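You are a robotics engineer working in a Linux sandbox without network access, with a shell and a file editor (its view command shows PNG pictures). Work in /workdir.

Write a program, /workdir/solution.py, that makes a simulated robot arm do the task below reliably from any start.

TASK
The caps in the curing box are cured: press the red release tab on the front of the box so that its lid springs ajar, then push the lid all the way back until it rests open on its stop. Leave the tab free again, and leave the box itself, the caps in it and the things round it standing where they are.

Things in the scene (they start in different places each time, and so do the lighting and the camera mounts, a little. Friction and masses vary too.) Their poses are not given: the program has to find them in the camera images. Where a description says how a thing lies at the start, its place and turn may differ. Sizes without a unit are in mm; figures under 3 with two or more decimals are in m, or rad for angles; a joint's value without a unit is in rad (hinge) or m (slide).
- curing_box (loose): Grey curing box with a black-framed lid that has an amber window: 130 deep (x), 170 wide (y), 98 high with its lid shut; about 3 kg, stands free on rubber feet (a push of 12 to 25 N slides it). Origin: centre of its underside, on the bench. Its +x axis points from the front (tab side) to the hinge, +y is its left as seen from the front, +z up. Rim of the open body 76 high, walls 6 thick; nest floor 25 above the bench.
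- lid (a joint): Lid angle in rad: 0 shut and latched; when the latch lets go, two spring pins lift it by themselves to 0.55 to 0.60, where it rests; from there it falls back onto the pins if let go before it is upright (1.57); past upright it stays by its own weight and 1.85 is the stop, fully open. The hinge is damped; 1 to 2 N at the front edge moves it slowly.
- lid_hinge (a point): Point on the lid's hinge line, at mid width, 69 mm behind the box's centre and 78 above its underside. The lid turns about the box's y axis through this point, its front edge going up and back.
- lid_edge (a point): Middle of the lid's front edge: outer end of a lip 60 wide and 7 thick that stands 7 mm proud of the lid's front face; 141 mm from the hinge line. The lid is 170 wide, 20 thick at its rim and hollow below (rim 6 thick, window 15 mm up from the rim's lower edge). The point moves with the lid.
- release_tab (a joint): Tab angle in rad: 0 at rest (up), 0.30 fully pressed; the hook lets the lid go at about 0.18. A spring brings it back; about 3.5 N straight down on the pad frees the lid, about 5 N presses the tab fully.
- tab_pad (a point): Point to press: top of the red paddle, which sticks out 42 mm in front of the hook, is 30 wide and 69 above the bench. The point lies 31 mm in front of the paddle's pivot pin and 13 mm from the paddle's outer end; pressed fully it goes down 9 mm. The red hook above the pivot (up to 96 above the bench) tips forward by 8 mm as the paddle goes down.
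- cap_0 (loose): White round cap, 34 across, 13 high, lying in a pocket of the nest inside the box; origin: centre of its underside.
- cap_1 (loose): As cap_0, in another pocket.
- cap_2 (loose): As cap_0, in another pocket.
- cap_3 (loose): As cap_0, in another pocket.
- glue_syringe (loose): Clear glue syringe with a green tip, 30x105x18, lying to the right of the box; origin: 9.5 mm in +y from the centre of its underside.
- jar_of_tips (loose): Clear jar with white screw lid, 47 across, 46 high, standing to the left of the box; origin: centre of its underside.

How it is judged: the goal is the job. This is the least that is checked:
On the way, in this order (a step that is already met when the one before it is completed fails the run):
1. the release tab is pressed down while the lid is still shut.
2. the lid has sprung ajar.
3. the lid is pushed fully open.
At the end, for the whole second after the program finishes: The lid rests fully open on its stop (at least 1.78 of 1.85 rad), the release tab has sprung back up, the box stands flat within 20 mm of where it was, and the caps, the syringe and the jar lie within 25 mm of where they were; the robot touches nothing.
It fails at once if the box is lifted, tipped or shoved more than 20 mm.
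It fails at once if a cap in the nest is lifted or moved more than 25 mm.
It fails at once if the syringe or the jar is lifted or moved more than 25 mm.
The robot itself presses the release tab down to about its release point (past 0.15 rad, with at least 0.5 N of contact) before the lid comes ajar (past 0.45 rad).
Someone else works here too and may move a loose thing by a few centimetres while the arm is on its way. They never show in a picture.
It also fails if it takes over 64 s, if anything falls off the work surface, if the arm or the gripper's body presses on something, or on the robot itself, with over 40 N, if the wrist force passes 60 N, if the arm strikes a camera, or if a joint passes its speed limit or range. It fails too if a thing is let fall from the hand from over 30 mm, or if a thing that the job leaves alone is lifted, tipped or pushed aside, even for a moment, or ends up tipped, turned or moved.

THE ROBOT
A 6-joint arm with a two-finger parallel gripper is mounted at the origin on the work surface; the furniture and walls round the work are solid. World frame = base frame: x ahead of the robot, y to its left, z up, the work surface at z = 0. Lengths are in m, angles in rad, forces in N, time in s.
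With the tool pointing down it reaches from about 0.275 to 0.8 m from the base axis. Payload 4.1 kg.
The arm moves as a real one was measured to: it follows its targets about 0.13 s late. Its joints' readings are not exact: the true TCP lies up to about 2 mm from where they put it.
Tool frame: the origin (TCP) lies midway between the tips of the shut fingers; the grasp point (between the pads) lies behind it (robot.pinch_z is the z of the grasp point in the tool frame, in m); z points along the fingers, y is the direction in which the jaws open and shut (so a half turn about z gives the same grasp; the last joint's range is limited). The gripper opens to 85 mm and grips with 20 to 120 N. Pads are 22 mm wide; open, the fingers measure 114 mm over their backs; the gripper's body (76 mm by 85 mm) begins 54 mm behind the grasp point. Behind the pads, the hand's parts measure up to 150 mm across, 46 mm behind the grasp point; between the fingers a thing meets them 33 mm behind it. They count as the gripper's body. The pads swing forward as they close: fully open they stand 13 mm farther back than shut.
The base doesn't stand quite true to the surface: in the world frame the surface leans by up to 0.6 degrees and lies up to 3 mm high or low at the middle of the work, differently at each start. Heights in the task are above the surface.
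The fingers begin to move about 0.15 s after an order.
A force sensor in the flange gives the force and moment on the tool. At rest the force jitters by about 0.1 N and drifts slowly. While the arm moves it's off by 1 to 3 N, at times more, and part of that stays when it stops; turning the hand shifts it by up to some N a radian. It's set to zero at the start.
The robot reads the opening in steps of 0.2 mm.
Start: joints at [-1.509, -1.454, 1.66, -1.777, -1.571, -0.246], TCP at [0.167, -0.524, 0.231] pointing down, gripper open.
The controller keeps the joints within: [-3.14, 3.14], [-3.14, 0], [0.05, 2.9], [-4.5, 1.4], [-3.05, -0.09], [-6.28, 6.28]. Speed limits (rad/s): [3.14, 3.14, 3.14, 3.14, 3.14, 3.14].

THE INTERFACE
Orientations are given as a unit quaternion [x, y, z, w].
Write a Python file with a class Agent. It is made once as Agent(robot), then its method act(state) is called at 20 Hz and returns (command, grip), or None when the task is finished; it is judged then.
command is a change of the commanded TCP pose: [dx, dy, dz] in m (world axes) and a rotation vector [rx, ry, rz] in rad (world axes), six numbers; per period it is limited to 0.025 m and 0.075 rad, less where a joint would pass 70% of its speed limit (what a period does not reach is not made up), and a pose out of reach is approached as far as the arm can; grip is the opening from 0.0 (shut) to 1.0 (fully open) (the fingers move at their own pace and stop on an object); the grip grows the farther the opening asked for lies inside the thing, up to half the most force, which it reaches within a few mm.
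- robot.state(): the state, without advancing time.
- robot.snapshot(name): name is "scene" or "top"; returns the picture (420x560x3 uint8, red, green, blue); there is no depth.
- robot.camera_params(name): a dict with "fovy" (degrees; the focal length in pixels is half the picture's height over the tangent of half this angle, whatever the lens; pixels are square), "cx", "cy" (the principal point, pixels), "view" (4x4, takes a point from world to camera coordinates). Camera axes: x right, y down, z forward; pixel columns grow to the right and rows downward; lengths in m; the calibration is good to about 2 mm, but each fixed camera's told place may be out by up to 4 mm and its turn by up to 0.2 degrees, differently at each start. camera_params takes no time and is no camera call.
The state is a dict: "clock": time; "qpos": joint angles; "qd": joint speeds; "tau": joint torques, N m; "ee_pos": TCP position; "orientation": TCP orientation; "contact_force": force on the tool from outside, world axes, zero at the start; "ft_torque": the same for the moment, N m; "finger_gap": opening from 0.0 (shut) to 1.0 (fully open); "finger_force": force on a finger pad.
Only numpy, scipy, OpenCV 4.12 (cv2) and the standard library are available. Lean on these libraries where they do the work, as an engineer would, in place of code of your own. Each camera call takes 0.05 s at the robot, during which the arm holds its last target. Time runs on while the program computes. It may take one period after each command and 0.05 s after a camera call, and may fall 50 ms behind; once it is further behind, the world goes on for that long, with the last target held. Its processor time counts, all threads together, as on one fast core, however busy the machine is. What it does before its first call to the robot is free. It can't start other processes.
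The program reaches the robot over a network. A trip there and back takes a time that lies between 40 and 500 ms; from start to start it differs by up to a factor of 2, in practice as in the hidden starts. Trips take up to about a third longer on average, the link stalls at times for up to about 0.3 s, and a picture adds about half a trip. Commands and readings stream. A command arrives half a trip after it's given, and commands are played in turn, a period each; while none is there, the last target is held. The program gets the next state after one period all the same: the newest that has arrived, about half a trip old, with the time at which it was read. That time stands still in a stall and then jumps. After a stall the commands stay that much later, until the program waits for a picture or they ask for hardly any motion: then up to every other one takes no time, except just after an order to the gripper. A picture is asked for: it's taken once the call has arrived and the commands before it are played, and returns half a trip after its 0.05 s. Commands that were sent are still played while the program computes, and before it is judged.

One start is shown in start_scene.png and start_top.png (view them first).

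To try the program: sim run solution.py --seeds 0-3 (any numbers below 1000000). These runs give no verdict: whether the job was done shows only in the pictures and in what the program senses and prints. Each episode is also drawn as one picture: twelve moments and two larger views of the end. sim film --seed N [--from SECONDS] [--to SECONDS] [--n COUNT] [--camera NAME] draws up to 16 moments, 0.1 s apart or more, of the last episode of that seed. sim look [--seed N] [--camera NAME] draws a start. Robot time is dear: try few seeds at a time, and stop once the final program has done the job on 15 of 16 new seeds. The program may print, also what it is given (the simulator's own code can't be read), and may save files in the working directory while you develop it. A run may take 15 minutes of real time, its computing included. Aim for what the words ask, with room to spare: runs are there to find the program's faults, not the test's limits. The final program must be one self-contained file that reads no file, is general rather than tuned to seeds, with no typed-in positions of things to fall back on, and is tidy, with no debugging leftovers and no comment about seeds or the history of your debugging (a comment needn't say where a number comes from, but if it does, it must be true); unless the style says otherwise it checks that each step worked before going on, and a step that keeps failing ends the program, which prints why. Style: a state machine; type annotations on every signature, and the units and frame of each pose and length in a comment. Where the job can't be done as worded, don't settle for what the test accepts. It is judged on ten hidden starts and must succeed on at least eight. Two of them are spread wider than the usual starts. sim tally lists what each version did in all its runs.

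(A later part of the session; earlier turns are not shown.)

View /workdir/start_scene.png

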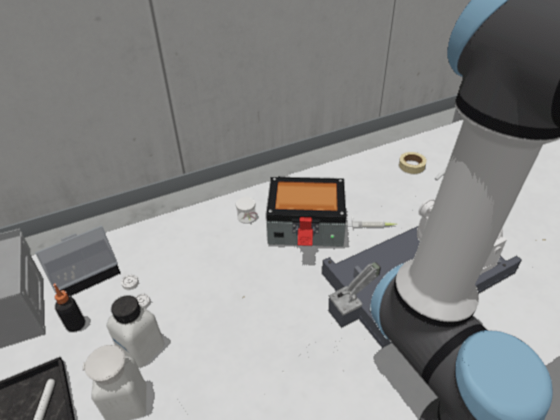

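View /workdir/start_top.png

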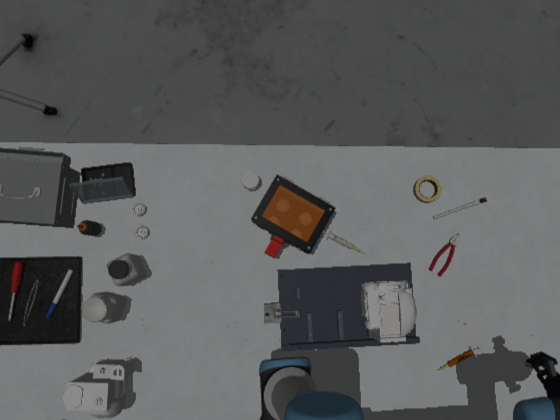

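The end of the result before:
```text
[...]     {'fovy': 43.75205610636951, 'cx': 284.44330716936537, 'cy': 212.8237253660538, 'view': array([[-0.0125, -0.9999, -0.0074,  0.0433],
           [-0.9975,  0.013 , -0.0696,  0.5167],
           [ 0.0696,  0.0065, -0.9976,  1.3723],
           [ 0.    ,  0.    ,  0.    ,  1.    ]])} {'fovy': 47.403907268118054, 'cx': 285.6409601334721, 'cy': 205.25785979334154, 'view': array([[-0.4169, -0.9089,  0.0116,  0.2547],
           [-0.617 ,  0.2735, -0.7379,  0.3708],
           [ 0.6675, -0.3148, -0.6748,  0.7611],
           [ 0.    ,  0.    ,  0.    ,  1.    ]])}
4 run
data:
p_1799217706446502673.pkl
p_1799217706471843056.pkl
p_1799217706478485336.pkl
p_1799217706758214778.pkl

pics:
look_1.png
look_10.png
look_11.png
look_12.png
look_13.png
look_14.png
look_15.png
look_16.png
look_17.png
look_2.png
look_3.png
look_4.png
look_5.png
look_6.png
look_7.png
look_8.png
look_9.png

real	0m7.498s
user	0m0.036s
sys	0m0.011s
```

```bash
cd /workdir; cat > v.py <<'E'
import pickle,glob,cv2,numpy as np
rows=[]
for f in sorted(glob.glob('data/p_*')):
    d=pickle.load(open(f,'rb')); r=[]
    for n in('top','scene'):
        im=d[n]; h=cv2.cvtColor(im,cv2.COLOR_RGB2HSV)
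        m=((h[...,0]>8)&(h[...,0]<30)&(h[...,1]>120)).astype(np.uint8)
        k,l,s,c=cv2.connectedComponentsWithStats(m); i=1+np.argmax(s[1:,4]); x,y=c[i].astype(int)
        r.append(cv2.resize(im[y-55:y+65,x-65:x+65,::-1],None,fx=4,fy=4,interpolation=cv2.INTER_CUBIC))
        V=d[n+'_p']['view']; print(n,-V[:3,:3].T@V[:3,3])
    rows.append(np.vstack(r))
cv2.imwrite('z.png',np.hstack(rows))
E
python3 v.py
```

View /workdir/z.png

```text
top [0.42041613 0.02763646 1.40521972]
scene [-0.17307085  0.36964542  0.7842501 ]
top [0.44586441 0.03956523 1.38712206]
scene [-0.14832105  0.38083134  0.78767225]
top [0.41641355 0.02243521 1.41238587]
scene [-0.17554023  0.35521875  0.7888302 ]
top [0.43237217 0.04250233 1.39223209]
scene [-0.16999261  0.35825127  0.78244475]
```

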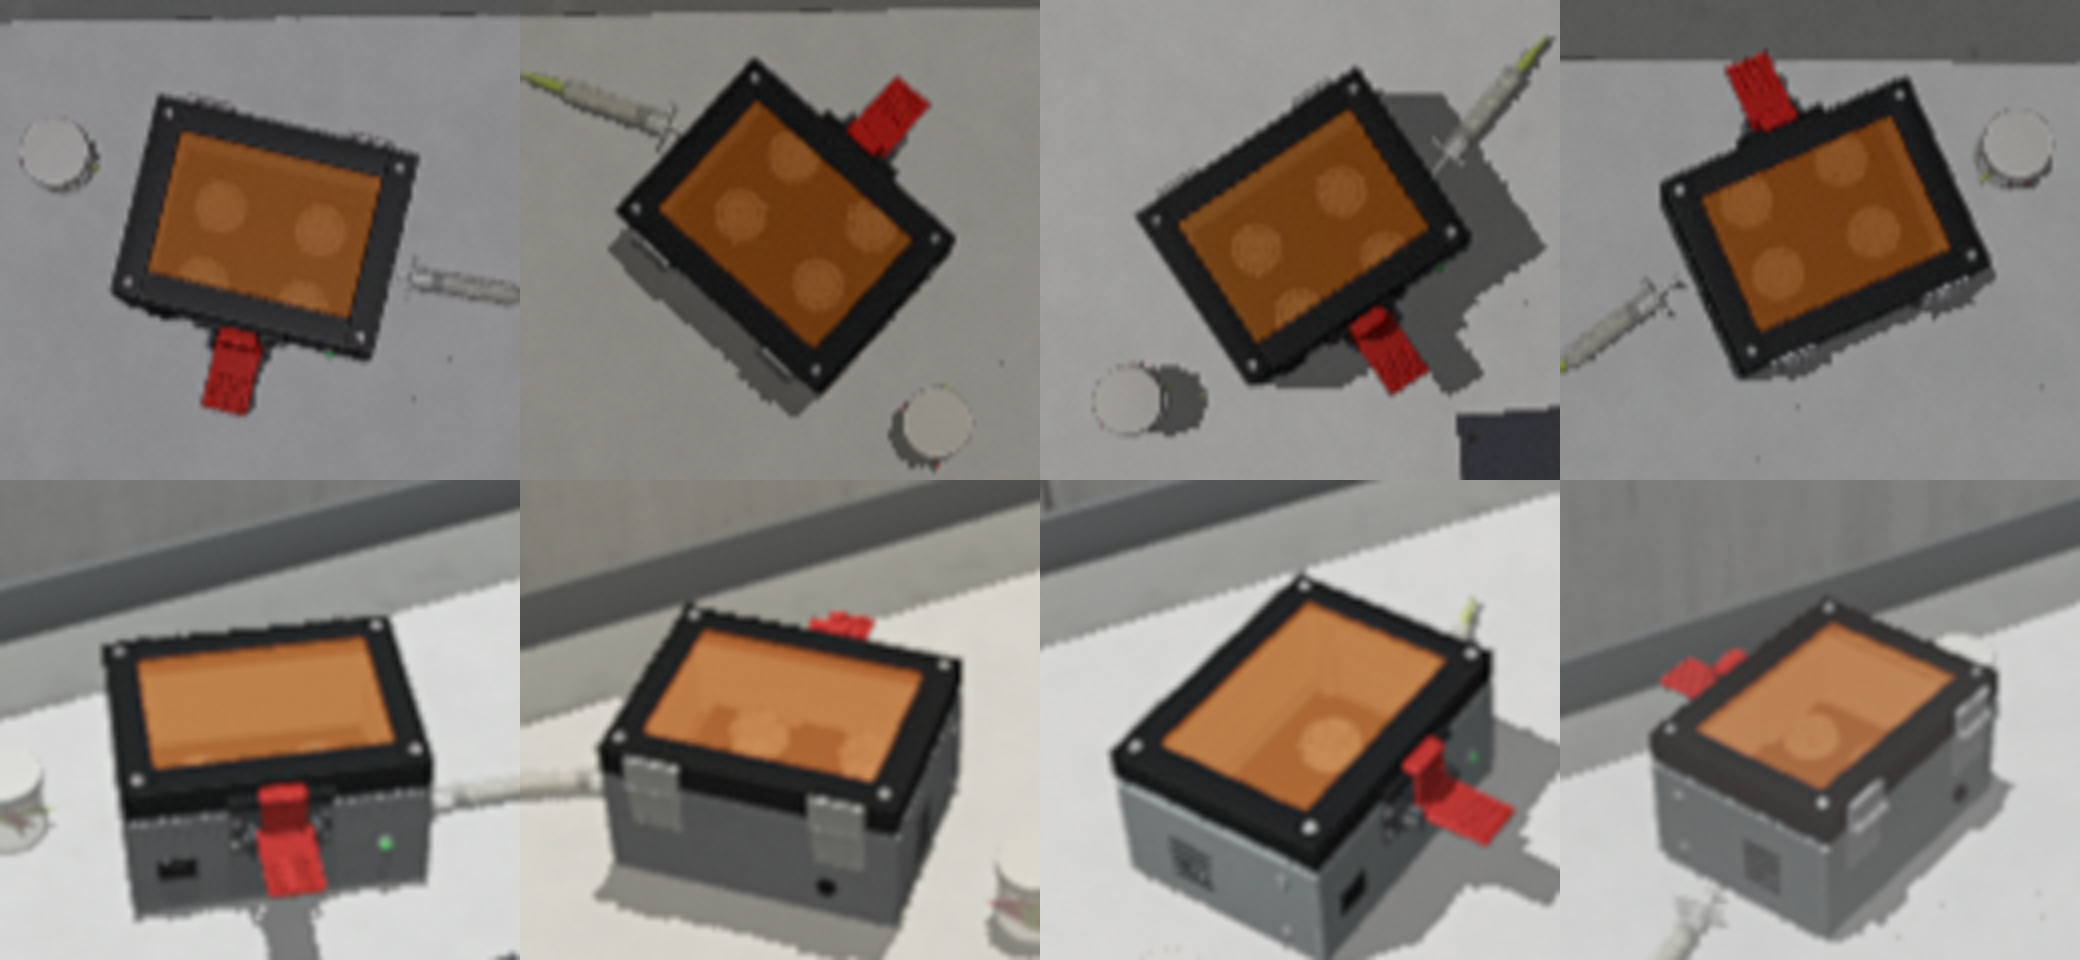

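```bash
cd /workdir; cat > c.py <<'E'
import pickle,glob,cv2,numpy as np
from scipy.optimize import least_squares
np.set_printoptions(precision=4,suppress=True,linewidth=150)
for i in range(1,17):
    im=cv2.imread(f'pics/look_{i}.png')[...,::-1].copy(); h=cv2.cvtColor(im,cv2.COLOR_RGB2HSV)
    m=((h[...,0]>8)&(h[...,0]<30)&(h[...,1]>80)).astype(np.uint8)
    k,l,s,c=cv2.connectedComponentsWithStats(m); j=1+np.argmax(s[1:,4])
    e=cv2.erode((l==j).astype(np.uint8),np.ones((3,3)))>0
    near=cv2.dilate((l==j).astype(np.uint8),np.ones((61,61)))>0
    r=((h[...,0]<6)|(h[...,0]>172))&(h[...,1]>100)&(h[...,2]>40)&near
    print(i,s[j,4],np.percentile(h[e],[1,50,99],axis=0).T.ravel(),'red',r.sum(),np.median(h[r],axis=0),'table',im[250,200] if i%2 else im[350,250])
def back(p,uv,z):
    f=210/np.tan(np.radians(p['fovy']/2));V=p['view'];R=V[:3,:3];o=-R.T@V[:3,3]
    d=np.c_[(uv[:,0]-p['cx'])/f,(uv[:,1]-p['cy'])/f,np.ones(len(uv))]@R
    return o+d*((z-o[2])/d[:,2])[:,None]
for f in sorted(glob.glob('data/p_*')):
    d=pickle.load(open(f,'rb'))
    for n in('top','scene'):
        im=cv2.resize(d[n],None,fx=4,fy=4,interpolation=cv2.INTER_LINEAR);h=cv2.cvtColor(im,cv2.COLOR_RGB2HSV)
        m=((h[...,0]>8)&(h[...,0]<30)&(h[...,1]>80)).astype(np.uint8)
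        k,l,s,c=cv2.connectedComponentsWithStats(m); j=1+np.argmax(s[1:,4])
        a=im[...,1].astype(float)-im[...,2]; m=((a>np.median(a[l==j])/2)&(cv2.dilate((l==j).astype(np.uint8),np.ones((9,9)))>0)).astype(np.uint8)
        cs=max(cv2.findContours(m,0,1)[0],key=len)[:,0]; uv=(cs+.5)/4-.5
        P=back(d[n+'_p'],uv,.097)[:,:2]
        (x,y),(w,hh),an=cv2.minAreaRect(P.astype(np.float32))
        def loc(q,P):
            c,s=np.cos(q[2]),np.sin(q[2]);return (P-q[:2])@np.array([[c,-s],[s,c]])
        q=least_squares(lambda q:(np.abs(loc(q,P))-q[3:]/2).max(1),[x,y,np.radians(an),w,hh]).x
        print(n,q)
        if n=='top':
            r=(im[...,0].astype(float)-im[...,1]>45)&((h[...,0]<5)|(h[...,0]>172)); v,u=np.nonzero(r)
            L=loc(q,back(d['top_p'],(np.c_[u,v]+.5)/4-.5,.069)[:,:2]);L=L[np.abs(L).max(1)<.14]
            print('  red',np.percentile(L,[.5,99.5],axis=0).T.ravel())
def dh(t,d,a,al):
    c,s=np.cos(t),np.sin(t);C,S=np.cos(al),np.sin(al)
    return np.array([[c,-s*C,s*S,a*c],[s,c*C,-c*S,a*s],[0,S,C,d],[0,0,0,1]])
T=np.eye(4)
for t,d_,a,al in zip(d['st']['qpos'],[.1625,0,0,.1333,.0997,.0996],[0,-.425,-.3922,0,0,0],[np.pi/2,0,0,np.pi/2,-np.pi/2,0]):T=T@dh(t,d_,a,al)
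print(T)
E
python3 c.py
```

```text
1 2009 [ 13.    13.    14.   180.   209.   224.   113.   118.   140.26] red 222 [  1. 216. 136.] table [147 147 146]
2 1448 [ 12.  13.  14. 136. 141. 157. 157. 185. 189.] red 128 [  1. 163. 173.] table [207 209 207]
3 2051 [ 13.  13.  14. 184. 216. 234. 107. 110. 134.] red 228 [  1. 222. 132.] table [138 136 130]
4 1792 [ 12.    14.    14.   147.   156.   183.   148.73 191.   199.27] red 85 [  1. 182. 184.] table [212 209 201]
5 1982 [ 13.  14.  15. 179. 211. 226. 110. 113. 137.] red 241 [  1. 213. 121.] table [158 154 151]
6 2000 [ 13.  14.  14. 145. 156. 177. 161. 186. 196.] red 368 [  1. 185. 172.] table [212 212 210]
7 1942 [ 13.  13.  14. 167. 191. 200. 123. 128. 147.] red 248 [  1. 200. 136.] table [140 140 143]
8 1718 [ 12.   14.   14.  152.  156.  180.  136.2 188.  190. ] red 385 [  1. 183. 175.] table [214 215 214]
9 2019 [ 19.  20.  21. 154. 190. 202. 104. 107. 135.] red 226 [  1.  202.5 143. ] table [150 152 155]
10 1750 [ 13.    15.    16.   129.   138.   157.   148.47 184.   192.  ] red 73 [  1. 165. 186.] table [216 215 214]
11 1896 [ 19.    20.    21.   156.78 186.   200.22 100.   104.   129.  ] red 247 [  1. 202. 138.] table [145 146 152]
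12 1449 [ 14.  16.  17. 152. 155. 179. 126. 179. 182.] red 377 [  1. 183. 175.] table [216 217 219]
13 1877 [ 19.    20.    21.   127.36 145.   155.    91.    93.   118.  ] red 235 [  1. 167. 120.] table [129 127 129]
14 1498 [ 13.    15.    15.   132.   136.   160.89 142.44 185.   187.  ] red 342 [  1. 153. 179.] table [214 212 212]
15 2051 [ 17.  18.  19. 167. 194. 211.  82.  88. 104.] red 229 [  1. 204. 123.] table [129 127 128]
16 1787 [ 12.    14.    14.   142.   147.   163.   149.53 180.   184.  ] red 60 [  1.  169.5 189.5] table [215 216 213]
top [0.5859 0.0724 1.325  0.1293 0.0904]
  red [-0.0151  0.0145  0.0667  0.1195]
scene [0.5861 0.0771 1.3217 0.1306 0.0913]
top [0.5834 0.098  0.8203 0.1295 0.0906]
  red [-0.0152  0.0144 -0.119  -0.0702]
scene [0.5838 0.0956 0.8246 0.1303 0.0901]
top [0.5299 0.1232 0.5636 0.0909 0.13  ]
  red [-0.1192 -0.0665 -0.0147  0.0145]
scene [0.5214 0.1276 0.5621 0.0915 0.129 ]
top [ 0.6184 -0.0553  0.416   0.091   0.1299]
  red [ 0.0719  0.1202 -0.0149  0.0151]
scene [ 0.6111 -0.0571  0.4113  0.091   0.1283]
[[ 0.953   0.303   0.     -0.1659]
 [ 0.303  -0.953  -0.      0.5241]
 [ 0.      0.     -1.      0.4046]
 [ 0.      0.      0.      1.    ]]
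```

```bash
cd /workdir; cat > solution.py <<'E'
"""Open the curing box: press its release tab, then push the lid back to its stop.

Lengths are in m, angles in rad, forces in N and times in s. Frames:
  world  the robot's base frame, z up.
  box    origin at the centre of the underside, x from tab to hinge, z up.
  lid    origin on the hinge line; its axes are the box's while the lid is shut.
"""
from __future__ import annotations

from collections import Counter
from collections.abc import Generator
from dataclasses import dataclass
from enum import Enum, auto
from typing import Any

import cv2
import numpy as np
from scipy.optimize import least_squares
from scipy.spatial import cKDTree
from scipy.spatial.transform import Rotation, Slerp

Command = tuple[np.ndarray, float]  # TCP step (m and rad, world axes), grip opening
PERIOD = 0.05  # s
SHUT_GRIP = 0.0

HINGE = np.array([0.069, 0.0, 0.078])  # m, box frame
WINDOW = np.array([[-0.114, -0.065, 0.019], [-0.024, -0.065, 0.019],
                   [-0.024, 0.065, 0.019], [-0.114, 0.065, 0.019]])  # corners, m, lid frame
PADDLE = np.array([-0.100, 0.0, 0.069])
LID_AJAR = 0.575
FINGER_HALF_WIDTH = 0.011
TILT = 0.3


@dataclass(frozen=True)
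class Pose:
    pos: np.ndarray
    rot: Rotation


@dataclass(frozen=True)
class BoxPose:
    x: float
    y: float
    yaw: float

    def to_world(self, points: np.ndarray) -> np.ndarray:
        return Rotation.from_euler("z", self.yaw).apply(points) + [self.x, self.y, 0.0]


def lid_to_box(points, angle):
    return Rotation.from_euler("y", angle).apply(points) + HINGE


class View:
    def __init__(self, image, params):
        self.image = image
        focal = image.shape[0] / 2 / np.tan(np.radians(params["fovy"]) / 2)
        k = np.array([[focal, 0, params["cx"]], [0, focal, params["cy"]], [0, 0, 1]])
        self.matrix = k @ np.asarray(params["view"])[:3]
        hsv = cv2.cvtColor(image, cv2.COLOR_RGB2HSV)
        self.amber = cv2.inRange(hsv, (7, 90, 45), (28, 255, 255))
        self.red = cv2.inRange(hsv, (0, 100, 45), (5, 255, 255)) | cv2.inRange(hsv, (173, 100, 45), (180, 255, 255))

    def project(self, points):
        h = points @ self.matrix[:, :3].T + self.matrix[:, 3]
        return h[..., :2] / h[..., 2:]

    def on_plane(self, pixels, z):
        m = self.matrix
        hom = np.c_[m[:, :2], m[:, 2] * z + m[:, 3]]
        return cv2.perspectiveTransform(np.asarray(pixels, float)[None], np.linalg.inv(hom))[0]


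def locate(view):
    cs = cv2.findContours(view.amber, cv2.RETR_EXTERNAL, cv2.CHAIN_APPROX_NONE)[0]
    c = max(cs, key=cv2.contourArea)[:, 0]
    (x, y), (w, h), a = cv2.minAreaRect(view.on_plane(c, 0.097).astype(np.float32))
    yaw = np.radians(a) + (np.pi / 2 if w > h else 0)
    return x, y, yaw


class Agent:
    def __init__(self, robot):
        self.robot = robot
        self.plan = self.run()

    def act(self, state):
        self.state = state
        return next(self.plan, None)

    def look(self):
        return [View(self.robot.snapshot(n), self.robot.camera_params(n)) for n in ("top", "scene")]

    def step(self, pose):
        d = np.r_[pose.pos - self.cmd.pos, (pose.rot * self.cmd.rot.inv()).as_rotvec()]
        self.cmd = pose
        return d, SHUT_GRIP

    def move(self, goal, speed):
        start = self.cmd
        T = max(np.linalg.norm(goal.pos - start.pos) / speed, (goal.rot * start.rot.inv()).magnitude() / 0.6, 0.3)
        n = int(np.ceil(T / PERIOD))
        sl = Slerp([0, 1], Rotation.concatenate([start.rot, goal.rot]))
        for s in (1 - np.cos(np.linspace(0, np.pi, n + 1)[1:])) / 2:
            yield self.step(Pose(start.pos + s * (goal.pos - start.pos), sl(s)))

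    def wait(self, t):
        for _ in range(int(t / PERIOD)):
            yield self.step(self.cmd)

    def tool(self, p, tilt):
        r = Rotation.from_euler("z", self.box.yaw) * Rotation.from_euler("y", -tilt) * Rotation.from_euler("x", np.pi) * self.flip
        return Pose(self.box.to_world(np.array(p)), r)

    def push_pose(self, th):
        tilt = np.interp(th, [0.6, 1.75], [0.35, 0.0])
        overlap = np.interp(th, [0.6, 1.4], [0.024, 0.020])
        c = lid_to_box(np.array([-0.138, 0, 0]), th)
        return self.tool(c + overlap * np.array([np.sin(tilt), 0, -np.cos(tilt)]) - FINGER_HALF_WIDTH * np.array([np.cos(tilt), 0, np.sin(tilt)]), tilt)

    def run(self):
        self.cmd = Pose(self.state["ee_pos"], Rotation.from_quat(self.state["orientation"]))
        self.tag = 'start'
        top, scene = self.look()
        x, y, yaw = locate(top); xs, ys, _ = locate(scene)
        def red(b):
            u, v = top.project(b.to_world(PADDLE)).round().astype(int)
            return top.red[v-3:v+4, u-3:u+4].sum()
        self.box = max((BoxPose(.6*x+.4*xs, .6*y+.4*ys, yaw + k) for k in (0, np.pi)), key=red)
        print(self.box)
        self.flip = Rotation.identity()
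        mid = Rotation.from_euler("z", 1.2) * self.cmd.rot
        if (self.tool([0, 0, 0], 0).rot * mid.inv()).magnitude() > np.pi / 2:
            self.flip = Rotation.from_euler("z", np.pi)
        yield from self.move(self.tool([-0.105, 0, 0.22], TILT), 0.22)
        yield from self.move(self.tool([-0.105, 0, 0.125], TILT), 0.1)
        yield from self.wait(0.5)
        self.tag = 'hover'; self.look()
        yield from self.move(self.tool([-0.105, 0, 0.082], TILT), 0.04)
        yield from self.wait(1.2)
        self.tag = 'near'; self.look()
        yield from self.wait(0.2)
        f0 = self.state["contact_force"].copy()
        self.tag = 'press'
        for z in np.arange(0.082, 0.058, -0.0002):
            yield self.step(self.tool([-0.105, 0, z], TILT))
            if (self.state["contact_force"] - f0)[2] > 3.5: break
        yield from self.wait(1.0)
        self.tag = 'pressed'; self.look()
        self.tag = 'up'
        yield from self.move(self.tool([-0.105, 0, 0.125], TILT), 0.05)
        yield from self.wait(0.5)
        self.tag = 'ajar'; self.look()
        yield from self.move(self.push_pose(0.45), 0.05)
        yield from self.wait(1)
        self.tag = 'push'
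        for th in np.linspace(0.45, 1.74, 130):
            yield self.step(self.push_pose(th))
        yield from self.wait(1)
        self.tag = 'pushed'; self.look()
        yield from self.move(self.tool([0.04, 0, 0.21], 0), 0.08)
        yield from self.move(self.tool([0.04, 0, 0.28], 0), 0.1)
        az = np.arctan2(self.box.y, self.box.x) - 0.65
        yield from self.move(Pose(np.array([.5*np.cos(az), .5*np.sin(az), .28]), self.cmd.rot), 0.2)
        yield from self.wait(.5)
        self.tag = 'end'; self.look()
E
cat > devtail.py <<'E'


import pickle as _pk, time as _tm
_Base = Agent
class _R:
    def __init__(s, r, a): s.r=r; s.a=a
    def __getattr__(s, n): return getattr(s.r, n)
    def snapshot(s, n):
        im=s.r.snapshot(n); s.a._pics.append((s.a._tag(), n, im, s.r.camera_params(n), s.a._log[-1][1]['clock'] if s.a._log else 0)); return im
class Agent(_Base):
    def __init__(s, robot):
        s._pics=[]; s._log=[]
        super().__init__(_R(robot, s))
    def _tag(s): return str(getattr(s,'tag',getattr(s,'phase','')))
    def act(s, st):
        try: out=super().act(st)
        except Exception:
            import traceback; traceback.print_exc(); out=None
        s._log.append((s._tag(), st, s.cmd.pos.copy()))
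        if out is None:
            n=f'/workdir/data/r_{_tm.time_ns()}.pkl'; b=getattr(s,'box',None)
            _pk.dump(dict(pics=s._pics,log=s._log,box=b and (b.x,b.y,b.yaw)),open(n,'wb')); print(n)
        return out
E
cat solution.py devtail.py > dev.py; time sim run dev.py --seeds 2-3; sim run dev.py --seeds 0
```

```text
seed 2: ran (32.33 s)
  peaks (forces smoothed over 0.04 s; joint_speed as a share of its limit): {'wrist_N': 3.17, 'joint_speed': 0.25}
  printed:
    BoxPose(x=0.5263912796974182, y=0.12473711967468262, yaw=np.float64(0.564304393911833))
    /workdir/data/r_1799217931538284999.pkl
seed 3: ran (33.5 s)
  peaks (forces smoothed over 0.04 s; joint_speed as a share of its limit): {'wrist_N': 3.48, 'joint_speed': 0.3}
  printed:
    BoxPose(x=0.586114799976349, y=0.07424739599227906, yaw=np.float64(6.036791374180163))
    /workdir/data/r_1799217932547083231.pkl
seed 2 drawn, picture: /workdir/pics/film_6_2.png
seed 3 drawn, picture: /workdir/pics/film_6_3.png
2 run
seed 0: ran (32.25 s)
  peaks (forces smoothed over 0.04 s; joint_speed as a share of its limit): {'wrist_N': 4.13, 'joint_speed': 0.23}
  printed:
    BoxPose(x=0.615621829032898, y=-0.0562878668308258, yaw=np.float64(3.5593086050413674))
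    /workdir/data/r_1799218004167016704.pkl
seed 0 drawn, picture: /workdir/pics/film_7_0.png
1 run

real	1m8.677s
user	0m0.035s
sys	0m0.012s
```

View /workdir/pics/film_6_2.png

```bash
cd /workdir; cat > show.py <<'E'
import pickle,sys,cv2,numpy as np
rows=[]
for f in sys.argv[1:]:
    d=pickle.load(open(f,'rb'))
    for cam in('top','scene'):
        r=[]
        for tag,n,im,p,t in d['pics']:
            if n!=cam: continue
            F=210/np.tan(np.radians(p['fovy']/2));c=p['view']@np.array([*d['box'][:2],.12,1]);x,y=int(F*c[0]/c[2]+p['cx']),int(F*c[1]/c[2]+p['cy'])
            o=cv2.resize(im[y-72:y+72,x-72:x+72,::-1],None,fx=2,fy=2,interpolation=cv2.INTER_CUBIC);cv2.putText(o,tag.split('.')[-1],(3,14),0,.5,(0,255,0));r.append(o)
        rows.append(np.hstack(r))
w=max(r.shape[1] for r in rows)
cv2.imwrite('z.png',np.vstack([np.pad(r,((0,0),(0,w-r.shape[1]),(0,0))) for r in rows]))
E
python3 show.py data/r_*; cat > f.py <<'E'
import pickle,sys,numpy as np
from scipy.spatial.transform import Rotation as R
np.set_printoptions(precision=1,suppress=True,linewidth=150)
d=pickle.load(open(sys.argv[1],'rb'));b=d['box'];r=R.from_euler('z',-b[2]);o=np.array([*b[:2],0])
for i,(tag,s,c) in enumerate(d['log']):
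    if i%int(sys.argv[2])==0 and any(k in tag for k in sys.argv[3:] or ['']):print(i,tag,'%.2f'%s['clock'],r.apply(c-o)*1e3,r.apply(s['ee_pos']-o)*1e3,r.apply(s['contact_force']),'%.3f'%abs(s['qd']).max())
E
python3 f.py data/r_1799217931538284999.pkl 4 hover near press push up
```

View /workdir/z.png

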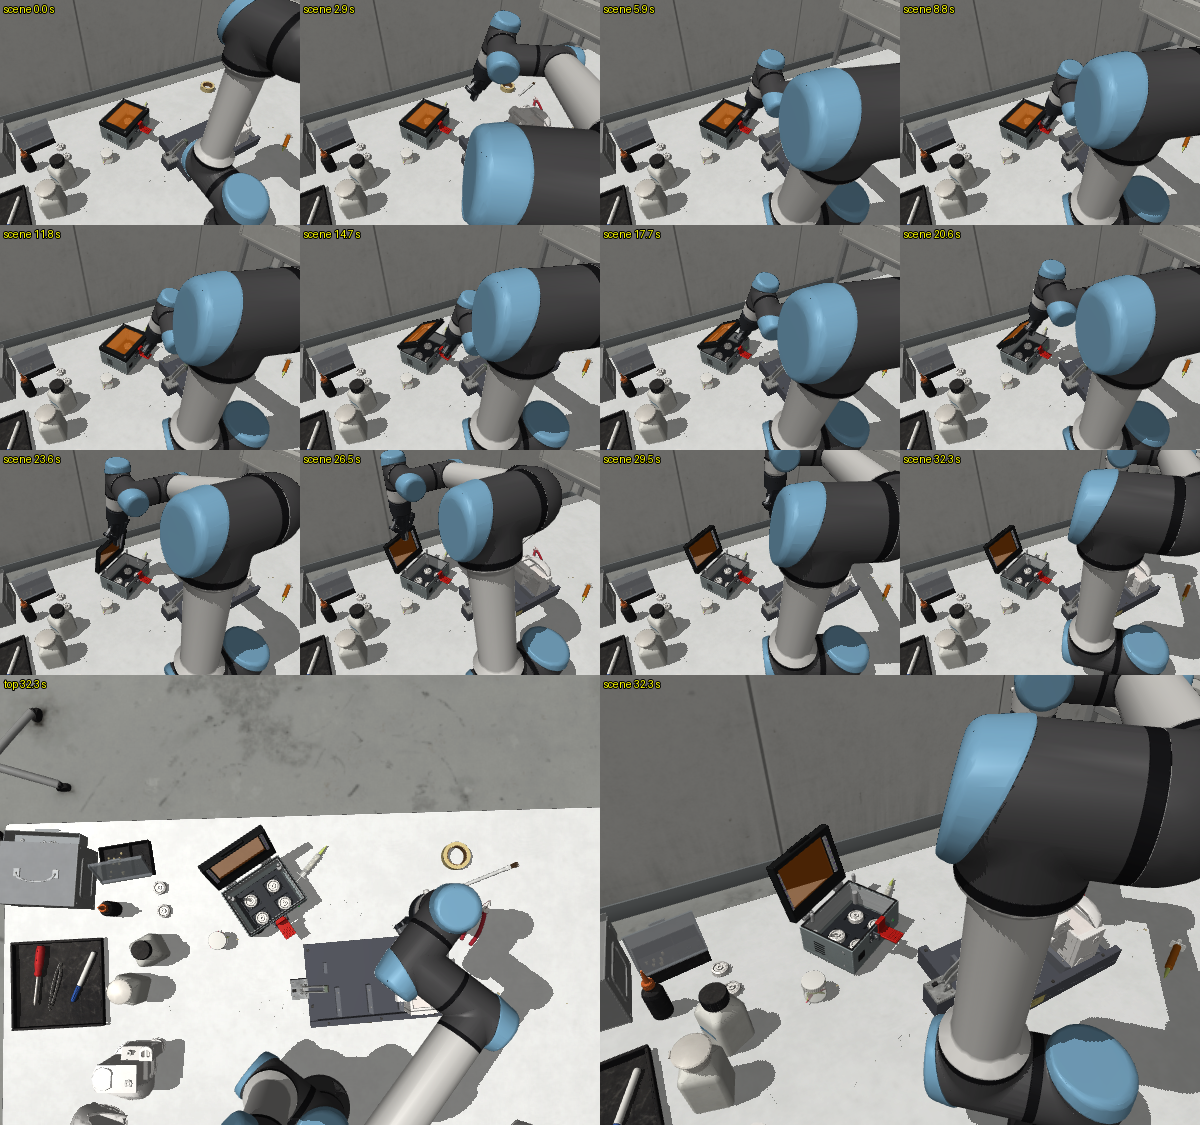

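```text
92 hover 5.38 [-105.    -0.   124.1] [-105.   -0.  125.] [0.5 2.7 1. ] 0.002
96 hover 5.58 [-105.    -0.   117.6] [-105.    -0.   124.7] [0.2 3.  1.3] 0.031
100 hover 5.78 [-105.    -0.   106.6] [-105.    -0.   120.1] [-0.2  2.3  1.7] 0.130
104 hover 5.97 [-105.    -0.    94.6] [-105.    -0.   110.4] [-0.1  3.4  0.7] 0.190
108 hover 6.17 [-105.    -0.    85.4] [-105.   -0.   99.] [0.4 3.1 1. ] 0.213
112 hover 6.38 [-105.   -0.   82.] [-105.     0.    88.5] [-0.   3.1  0.2] 0.159
116 hover 6.58 [-105.   -0.   82.] [-105.     0.    82.9] [-0.4  2.6  0.1] 0.051
120 hover 6.78 [-105.   -0.   82.] [-105.    0.   82.] [-0.2  3.1  0.5] 0.003
124 hover 6.97 [-105.   -0.   82.] [-105.   -0.   82.] [-0.3  2.9  0.6] 0.002
128 hover 7.17 [-105.   -0.   82.] [-105.   -0.   82.] [0.  3.1 0.6] 0.002
132 hover 7.38 [-105.   -0.   82.] [-105.    0.   82.] [-0.2  3.   0.6] 0.003
136 near 7.58 [-105.   -0.   82.] [-105.   -0.   82.] [-0.1  3.   0.5] 0.002
140 press 8.19 [-105.   -0.   82.] [-105.    0.   82.] [0.1 3.  0.4] 0.002
144 press 8.39 [-105.    -0.    81.2] [-105.   -0.   82.] [-0.1  2.9  0.5] 0.002
148 press 8.59 [-105.    -0.    80.4] [-105.    -0.    81.5] [-0.2  2.7  0.2] 0.012
152 press 8.79 [-105.    -0.    79.6] [-105.    -0.    80.7] [-0.2  2.4  0.7] 0.015
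156 press 8.99 [-105.    -0.    78.8] [-105.    -0.    79.9] [-0.   2.7  0.7] 0.017
160 press 9.19 [-105.   -0.   78.] [-105.    -0.    79.1] [-0.   2.4  0.5] 0.015
164 press 9.39 [-105.    -0.    77.2] [-105.    -0.    78.3] [-0.1  2.5  0.7] 0.017
168 press 9.59 [-105.    -0.    76.4] [-105.     0.    77.5] [-0.6  2.6  0.8] 0.015
172 press 9.79 [-105.    -0.    75.6] [-105.     0.    76.7] [-0.4  2.8  1.2] 0.016
176 press 9.99 [-105.    -0.    74.8] [-105.    -0.    75.9] [-0.3  2.8  0.7] 0.016
180 press 10.19 [-105.   -0.   74.] [-105.    -0.    75.1] [-0.4  2.6  0.4] 0.016
184 press 10.39 [-105.    -0.    73.2] [-105.    -0.    74.3] [-0.2  2.8  0.5] 0.016
188 press 10.59 [-105.    -0.    72.4] [-105.    -0.    73.5] [-0.4  2.5  0.5] 0.015
192 press 10.79 [-105.    -0.    71.6] [-105.     0.    72.7] [-0.1  2.5  0.5] 0.016
196 press 10.99 [-105.    -0.    70.8] [-105.    -0.    71.9] [0.  1.9 0.4] 0.019
200 press 11.19 [-105.   -0.   70.] [-105.    -0.    71.1] [-0.1  2.3  0.8] 0.014
204 press 11.39 [-105.    -0.    69.2] [-105.    -0.    70.3] [-0.5  2.4  0.9] 0.015
208 press 11.59 [-105.    -0.    68.4] [-105.    -0.    69.5] [-0.2  2.6  0.6] 0.016
212 press 11.79 [-105.    -0.    67.6] [-105.    -0.    68.8] [-0.9  2.8  2.9] 0.016
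216 press 11.99 [-105.    -0.    66.8] [-105.   -0.   68.] [-1.3  2.9  3.2] 0.016
220 press 12.19 [-105.   -0.   66.] [-105.    -0.    67.2] [-1.3  3.   2.9] 0.016
224 press 12.39 [-105.    -0.    65.2] [-105.    -0.    66.3] [-1.4  2.9  3.1] 0.014
228 press 12.59 [-105.    -0.    64.4] [-105.    -0.    65.6] [-1.7  2.8  2.7] 0.016
232 press 12.79 [-105.    -0.    63.6] [-105.    -0.    64.8] [-1.6  3.1  3.1] 0.014
236 press 12.99 [-105.    -0.    62.8] [-105.   -0.   64.] [-1.5  3.1  3.5] 0.016
240 press 13.19 [-105.   -0.   62.] [-104.9   -0.    63.2] [-1.5  3.1  3.4] 0.015
244 press 13.39 [-105.    -0.    61.8] [-104.9   -0.    62.5] [-1.   3.4  3.8] 0.017
248 press 13.59 [-105.    -0.    61.8] [-104.9   -0.    62. ] [-1.3  3.5  3.8] 0.003
252 press 13.79 [-105.    -0.    61.8] [-104.9   -0.    62. ] [-1.   3.4  3.7] 0.001
256 press 13.99 [-105.    -0.    61.8] [-104.9   -0.    62. ] [-0.7  3.6  3.9] 0.002
260 press 14.19 [-105.    -0.    61.8] [-104.9   -0.    62. ] [-0.8  3.7  3.9] 0.004
264 up 14.82 [-105.    -0.    63.9] [-104.9   -0.    62. ] [-0.9  3.6  3.9] 0.002
268 up 15.02 [-105.    -0.    72.4] [-104.9   -0.    62.8] [-1.6  3.7  3.2] 0.061
272 up 15.22 [-105.    -0.    85.8] [-105.    -0.    68.9] [-0.2  3.6  0.7] 0.178
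276 up 15.42 [-105.   -0.  101.] [-105.    -0.    80.6] [0.6 2.5 0.5] 0.261
280 up 15.62 [-105.    -0.   114.4] [-105.    -0.    95.3] [-0.2  2.3  0.3] 0.276
284 up 15.82 [-105.    -0.   122.9] [-105.    -0.   109.6] [0.1 3.9 0.3] 0.231
288 up 16.02 [-105.   -0.  125.] [-105.    -0.   120.1] [-0.4  2.3  1.2] 0.138
292 up 16.22 [-105.   -0.  125.] [-105.    -0.   124.6] [0.1 2.5 0.5] 0.026
296 up 16.42 [-105.   -0.  125.] [-105.    0.  125.] [0.2 2.5 0.1] 0.002
340 push 19.04 [-56.1   0.  114.2] [-57.4  -0.  111.7] [-0.   3.   1.3] 0.003
344 push 19.24 [-53.5   0.  119.1] [-56.9   0.  112.7] [-0.4  2.9  1.1] 0.054
348 push 19.44 [-50.8  -0.  123.8] [-54.5  -0.  117.2] [ 0.2  2.7 -0.4] 0.070
352 push 19.64 [-47.8  -0.  128.5] [-51.8  -0.  122. ] [-0.7  2.9 -0.1] 0.068
356 push 19.84 [-44.9   0.  133.1] [-48.9  -0.  126.7] [-0.9  2.6 -0.3] 0.068
360 push 20.04 [-41.9  -0.  137.8] [-46.    0.  131.3] [-0.8  3.1 -0.9] 0.125
364 push 20.24 [-38.8   0.  142.2] [-43.1   0.  136. ] [-0.4  3.  -1.1] 0.130
368 push 20.44 [-35.5   0.  146.6] [-40.1   0.  140.5] [-0.4  2.8 -0.1] 0.128
372 push 20.64 [-32.   -0.  150.8] [-36.8   0.  144.9] [-0.4  3.1 -0.5] 0.122
376 push 20.84 [-28.4   0.  154.8] [-33.4   0.  149.2] [-1.1  2.8 -0.5] 0.124
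380 push 21.04 [-24.6  -0.  158.7] [-29.8   0.  153.3] [ 0.1  3.9 -0.2] 0.120
384 push 21.24 [-20.7   0.  162.4] [-26.1   0.  157.2] [-0.7  3.8 -0.6] 0.121
388 push 21.44 [-16.6   0.  166. ] [-22.2   0.  161. ] [-0.7  2.7 -0.7] 0.124
392 push 21.64 [-12.4  -0.  169.4] [-18.2   0.  164.6] [-1.   2.8 -0.2] 0.123
396 push 21.84 [ -8.    0.  172.6] [-14.    0.  168.1] [-0.5  1.8 -0.8] 0.123
400 push 22.04 [ -3.6  -0.  175.6] [ -9.7   0.  171.4] [-0.9  2.4 -0.5] 0.125
404 push 22.24 [  1.   -0.  178.4] [ -5.3   0.  174.4] [-0.3  2.4 -0.4] 0.127
408 push 22.44 [  5.7   0.  181.1] [ -0.8  -0.  177.4] [-1.7  2.3 -0.5] 0.128
412 push 22.64 [ 10.4  -0.  183.5] [  3.9  -0.  180.1] [-0.7  2.5  0.3] 0.125
416 push 22.84 [ 15.3   0.  185.7] [  8.6   0.  182.6] [-0.4  3.1 -0.3] 0.126
420 push 23.04 [ 20.2   0.  187.8] [ 13.4   0.  184.9] [-0.7  3.2 -0.1] 0.130
424 push 23.24 [ 25.2   0.  189.6] [ 18.4   0.  187. ] [-0.6  2.8 -0.1] 0.130
428 push 23.44 [ 30.3  -0.  191.2] [ 23.3  -0.  188.9] [-0.9  2.7  0.4] 0.128
432 push 23.64 [ 35.4  -0.  192.6] [ 28.4  -0.  190.6] [-0.4  3.  -0.2] 0.128
436 push 23.84 [ 40.6  -0.  193.7] [ 33.5  -0.  192.1] [-0.7  2.3  0.9] 0.131
440 push 24.04 [ 45.9  -0.  194.4] [ 38.7  -0.  193.3] [-0.5  3.  -0.1] 0.129
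444 push 24.24 [ 51.1  -0.  195. ] [ 43.9  -0.  194.2] [0.2 2.9 0.5] 0.127
448 push 24.44 [ 56.4  -0.  195.3] [ 49.   -0.  194.8] [-0.2  2.6 -0.2] 0.123
452 push 24.64 [ 61.6   0.  195.5] [ 54.2   0.  195.2] [-0.4  2.2  0.5] 0.129
456 push 24.84 [ 66.9   0.  195.4] [ 59.4  -0.  195.4] [-0.4  3.4  0.2] 0.128
460 push 25.04 [ 72.2  -0.  195.1] [ 64.7  -0.  195.4] [-0.3  3.4 -0.5] 0.130
464 push 25.24 [ 77.4   0.  194.5] [ 70.   -0.  195.2] [ 0.2  2.6 -0.4] 0.129
468 push 25.44 [ 81.3  -0.  194. ] [ 75.2  -0.  194.8] [-0.6  3.2 -0.1] 0.129
472 push 25.64 [ 81.3  -0.  194. ] [ 80.2  -0.  194.2] [0.1 3.  0.5] 0.081
476 push 25.84 [ 81.3  -0.  194. ] [ 81.3   0.  194. ] [-0.   2.8 -0. ] 0.004
480 push 26.04 [ 81.3  -0.  194. ] [ 81.3   0.  194. ] [-0.2  2.7  0. ] 0.004
484 push 26.24 [ 81.3  -0.  194. ] [ 81.3   0.  194. ] [0.  2.5 0. ] 0.001
488 pushed 26.44 [ 80.6  -0.  194.3] [ 81.3   0.  194. ] [-0.1  2.6  0.1] 0.002
492 pushed 27.07 [ 66.    0.  199.9] [ 81.   -0.1 194.1] [ 0.1  2.7 -0.2] 0.018
496 pushed 27.27 [ 46.    0.  207.7] [ 72.2   0.  197.4] [ 1.   3.3 -0.6] 0.200
500 pushed 27.47 [ 40.   -0.  210.8] [ 53.1  -0.  205. ] [-0.1  2.4 -0.7] 0.228
504 pushed 27.67 [ 40.   -0.  227.5] [ 41.3  -0.  209.9] [0.5 2.8 0.1] 0.053
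508 pushed 27.87 [ 40.   -0.  255.8] [ 40.   0. 220.] [-0.3  3.1 -1. ] 0.239
512 pushed 28.07 [ 40.  -0. 277.] [ 40.1  -0.  245.2] [0.1 2.1 0. ] 0.350
516 pushed 28.27 [ 38.   -1.7 280. ] [ 40.1  -0.1 270.2] [0.4 2.6 0.4] 0.233
520 pushed 28.47 [ 22.6 -15.2 280. ] [ 39.4  -0.6 279.5] [ 1.   2.8 -0.5] 0.038
524 pushed 28.67 [ -6.4 -40.6 280. ] [ 29.2  -9.4 279.9] [1.4 2.4 0. ] 0.199
528 pushed 28.87 [-45.8 -75.1 280. ] [  5.2 -30.7 280. ] [ 2.2  3.3 -0.4] 0.367
532 pushed 29.07 [ -91.  -114.7  280. ] [-30.5 -62.1 280.1] [ 1.   1.5 -1. ] 0.512
536 pushed 29.27 [-136.9 -154.9  280. ] [ -73.7 -100.2  280.1] [0.9 2.3 0.4] 0.605
540 pushed 29.47 [-178.2 -191.   280. ] [-119.6 -140.4  280.1] [ 1.5  1.1 -0.3] 0.618
544 pushed 29.67 [-210.2 -219.   280. ] [-162.9 -178.2  280.1] [-0.7  3.1  0.8] 0.549
548 pushed 29.87 [-229.2 -235.7  280. ] [-198.7 -209.3  280. ] [-1.3  2.5 -0.9] 0.404
552 pushed 30.07 [-233.7 -239.6  280. ] [-222.9 -230.2  280. ] [ 0.8  2.1 -0.8] 0.221
556 pushed 30.27 [-233.7 -239.6  280. ] [-232.7 -238.8  280. ] [-0.1  3.1  0.3] 0.042
560 pushed 30.47 [-233.7 -239.6  280. ] [-233.6 -239.5  280. ] [0.4 3.3 0.3] 0.003
```

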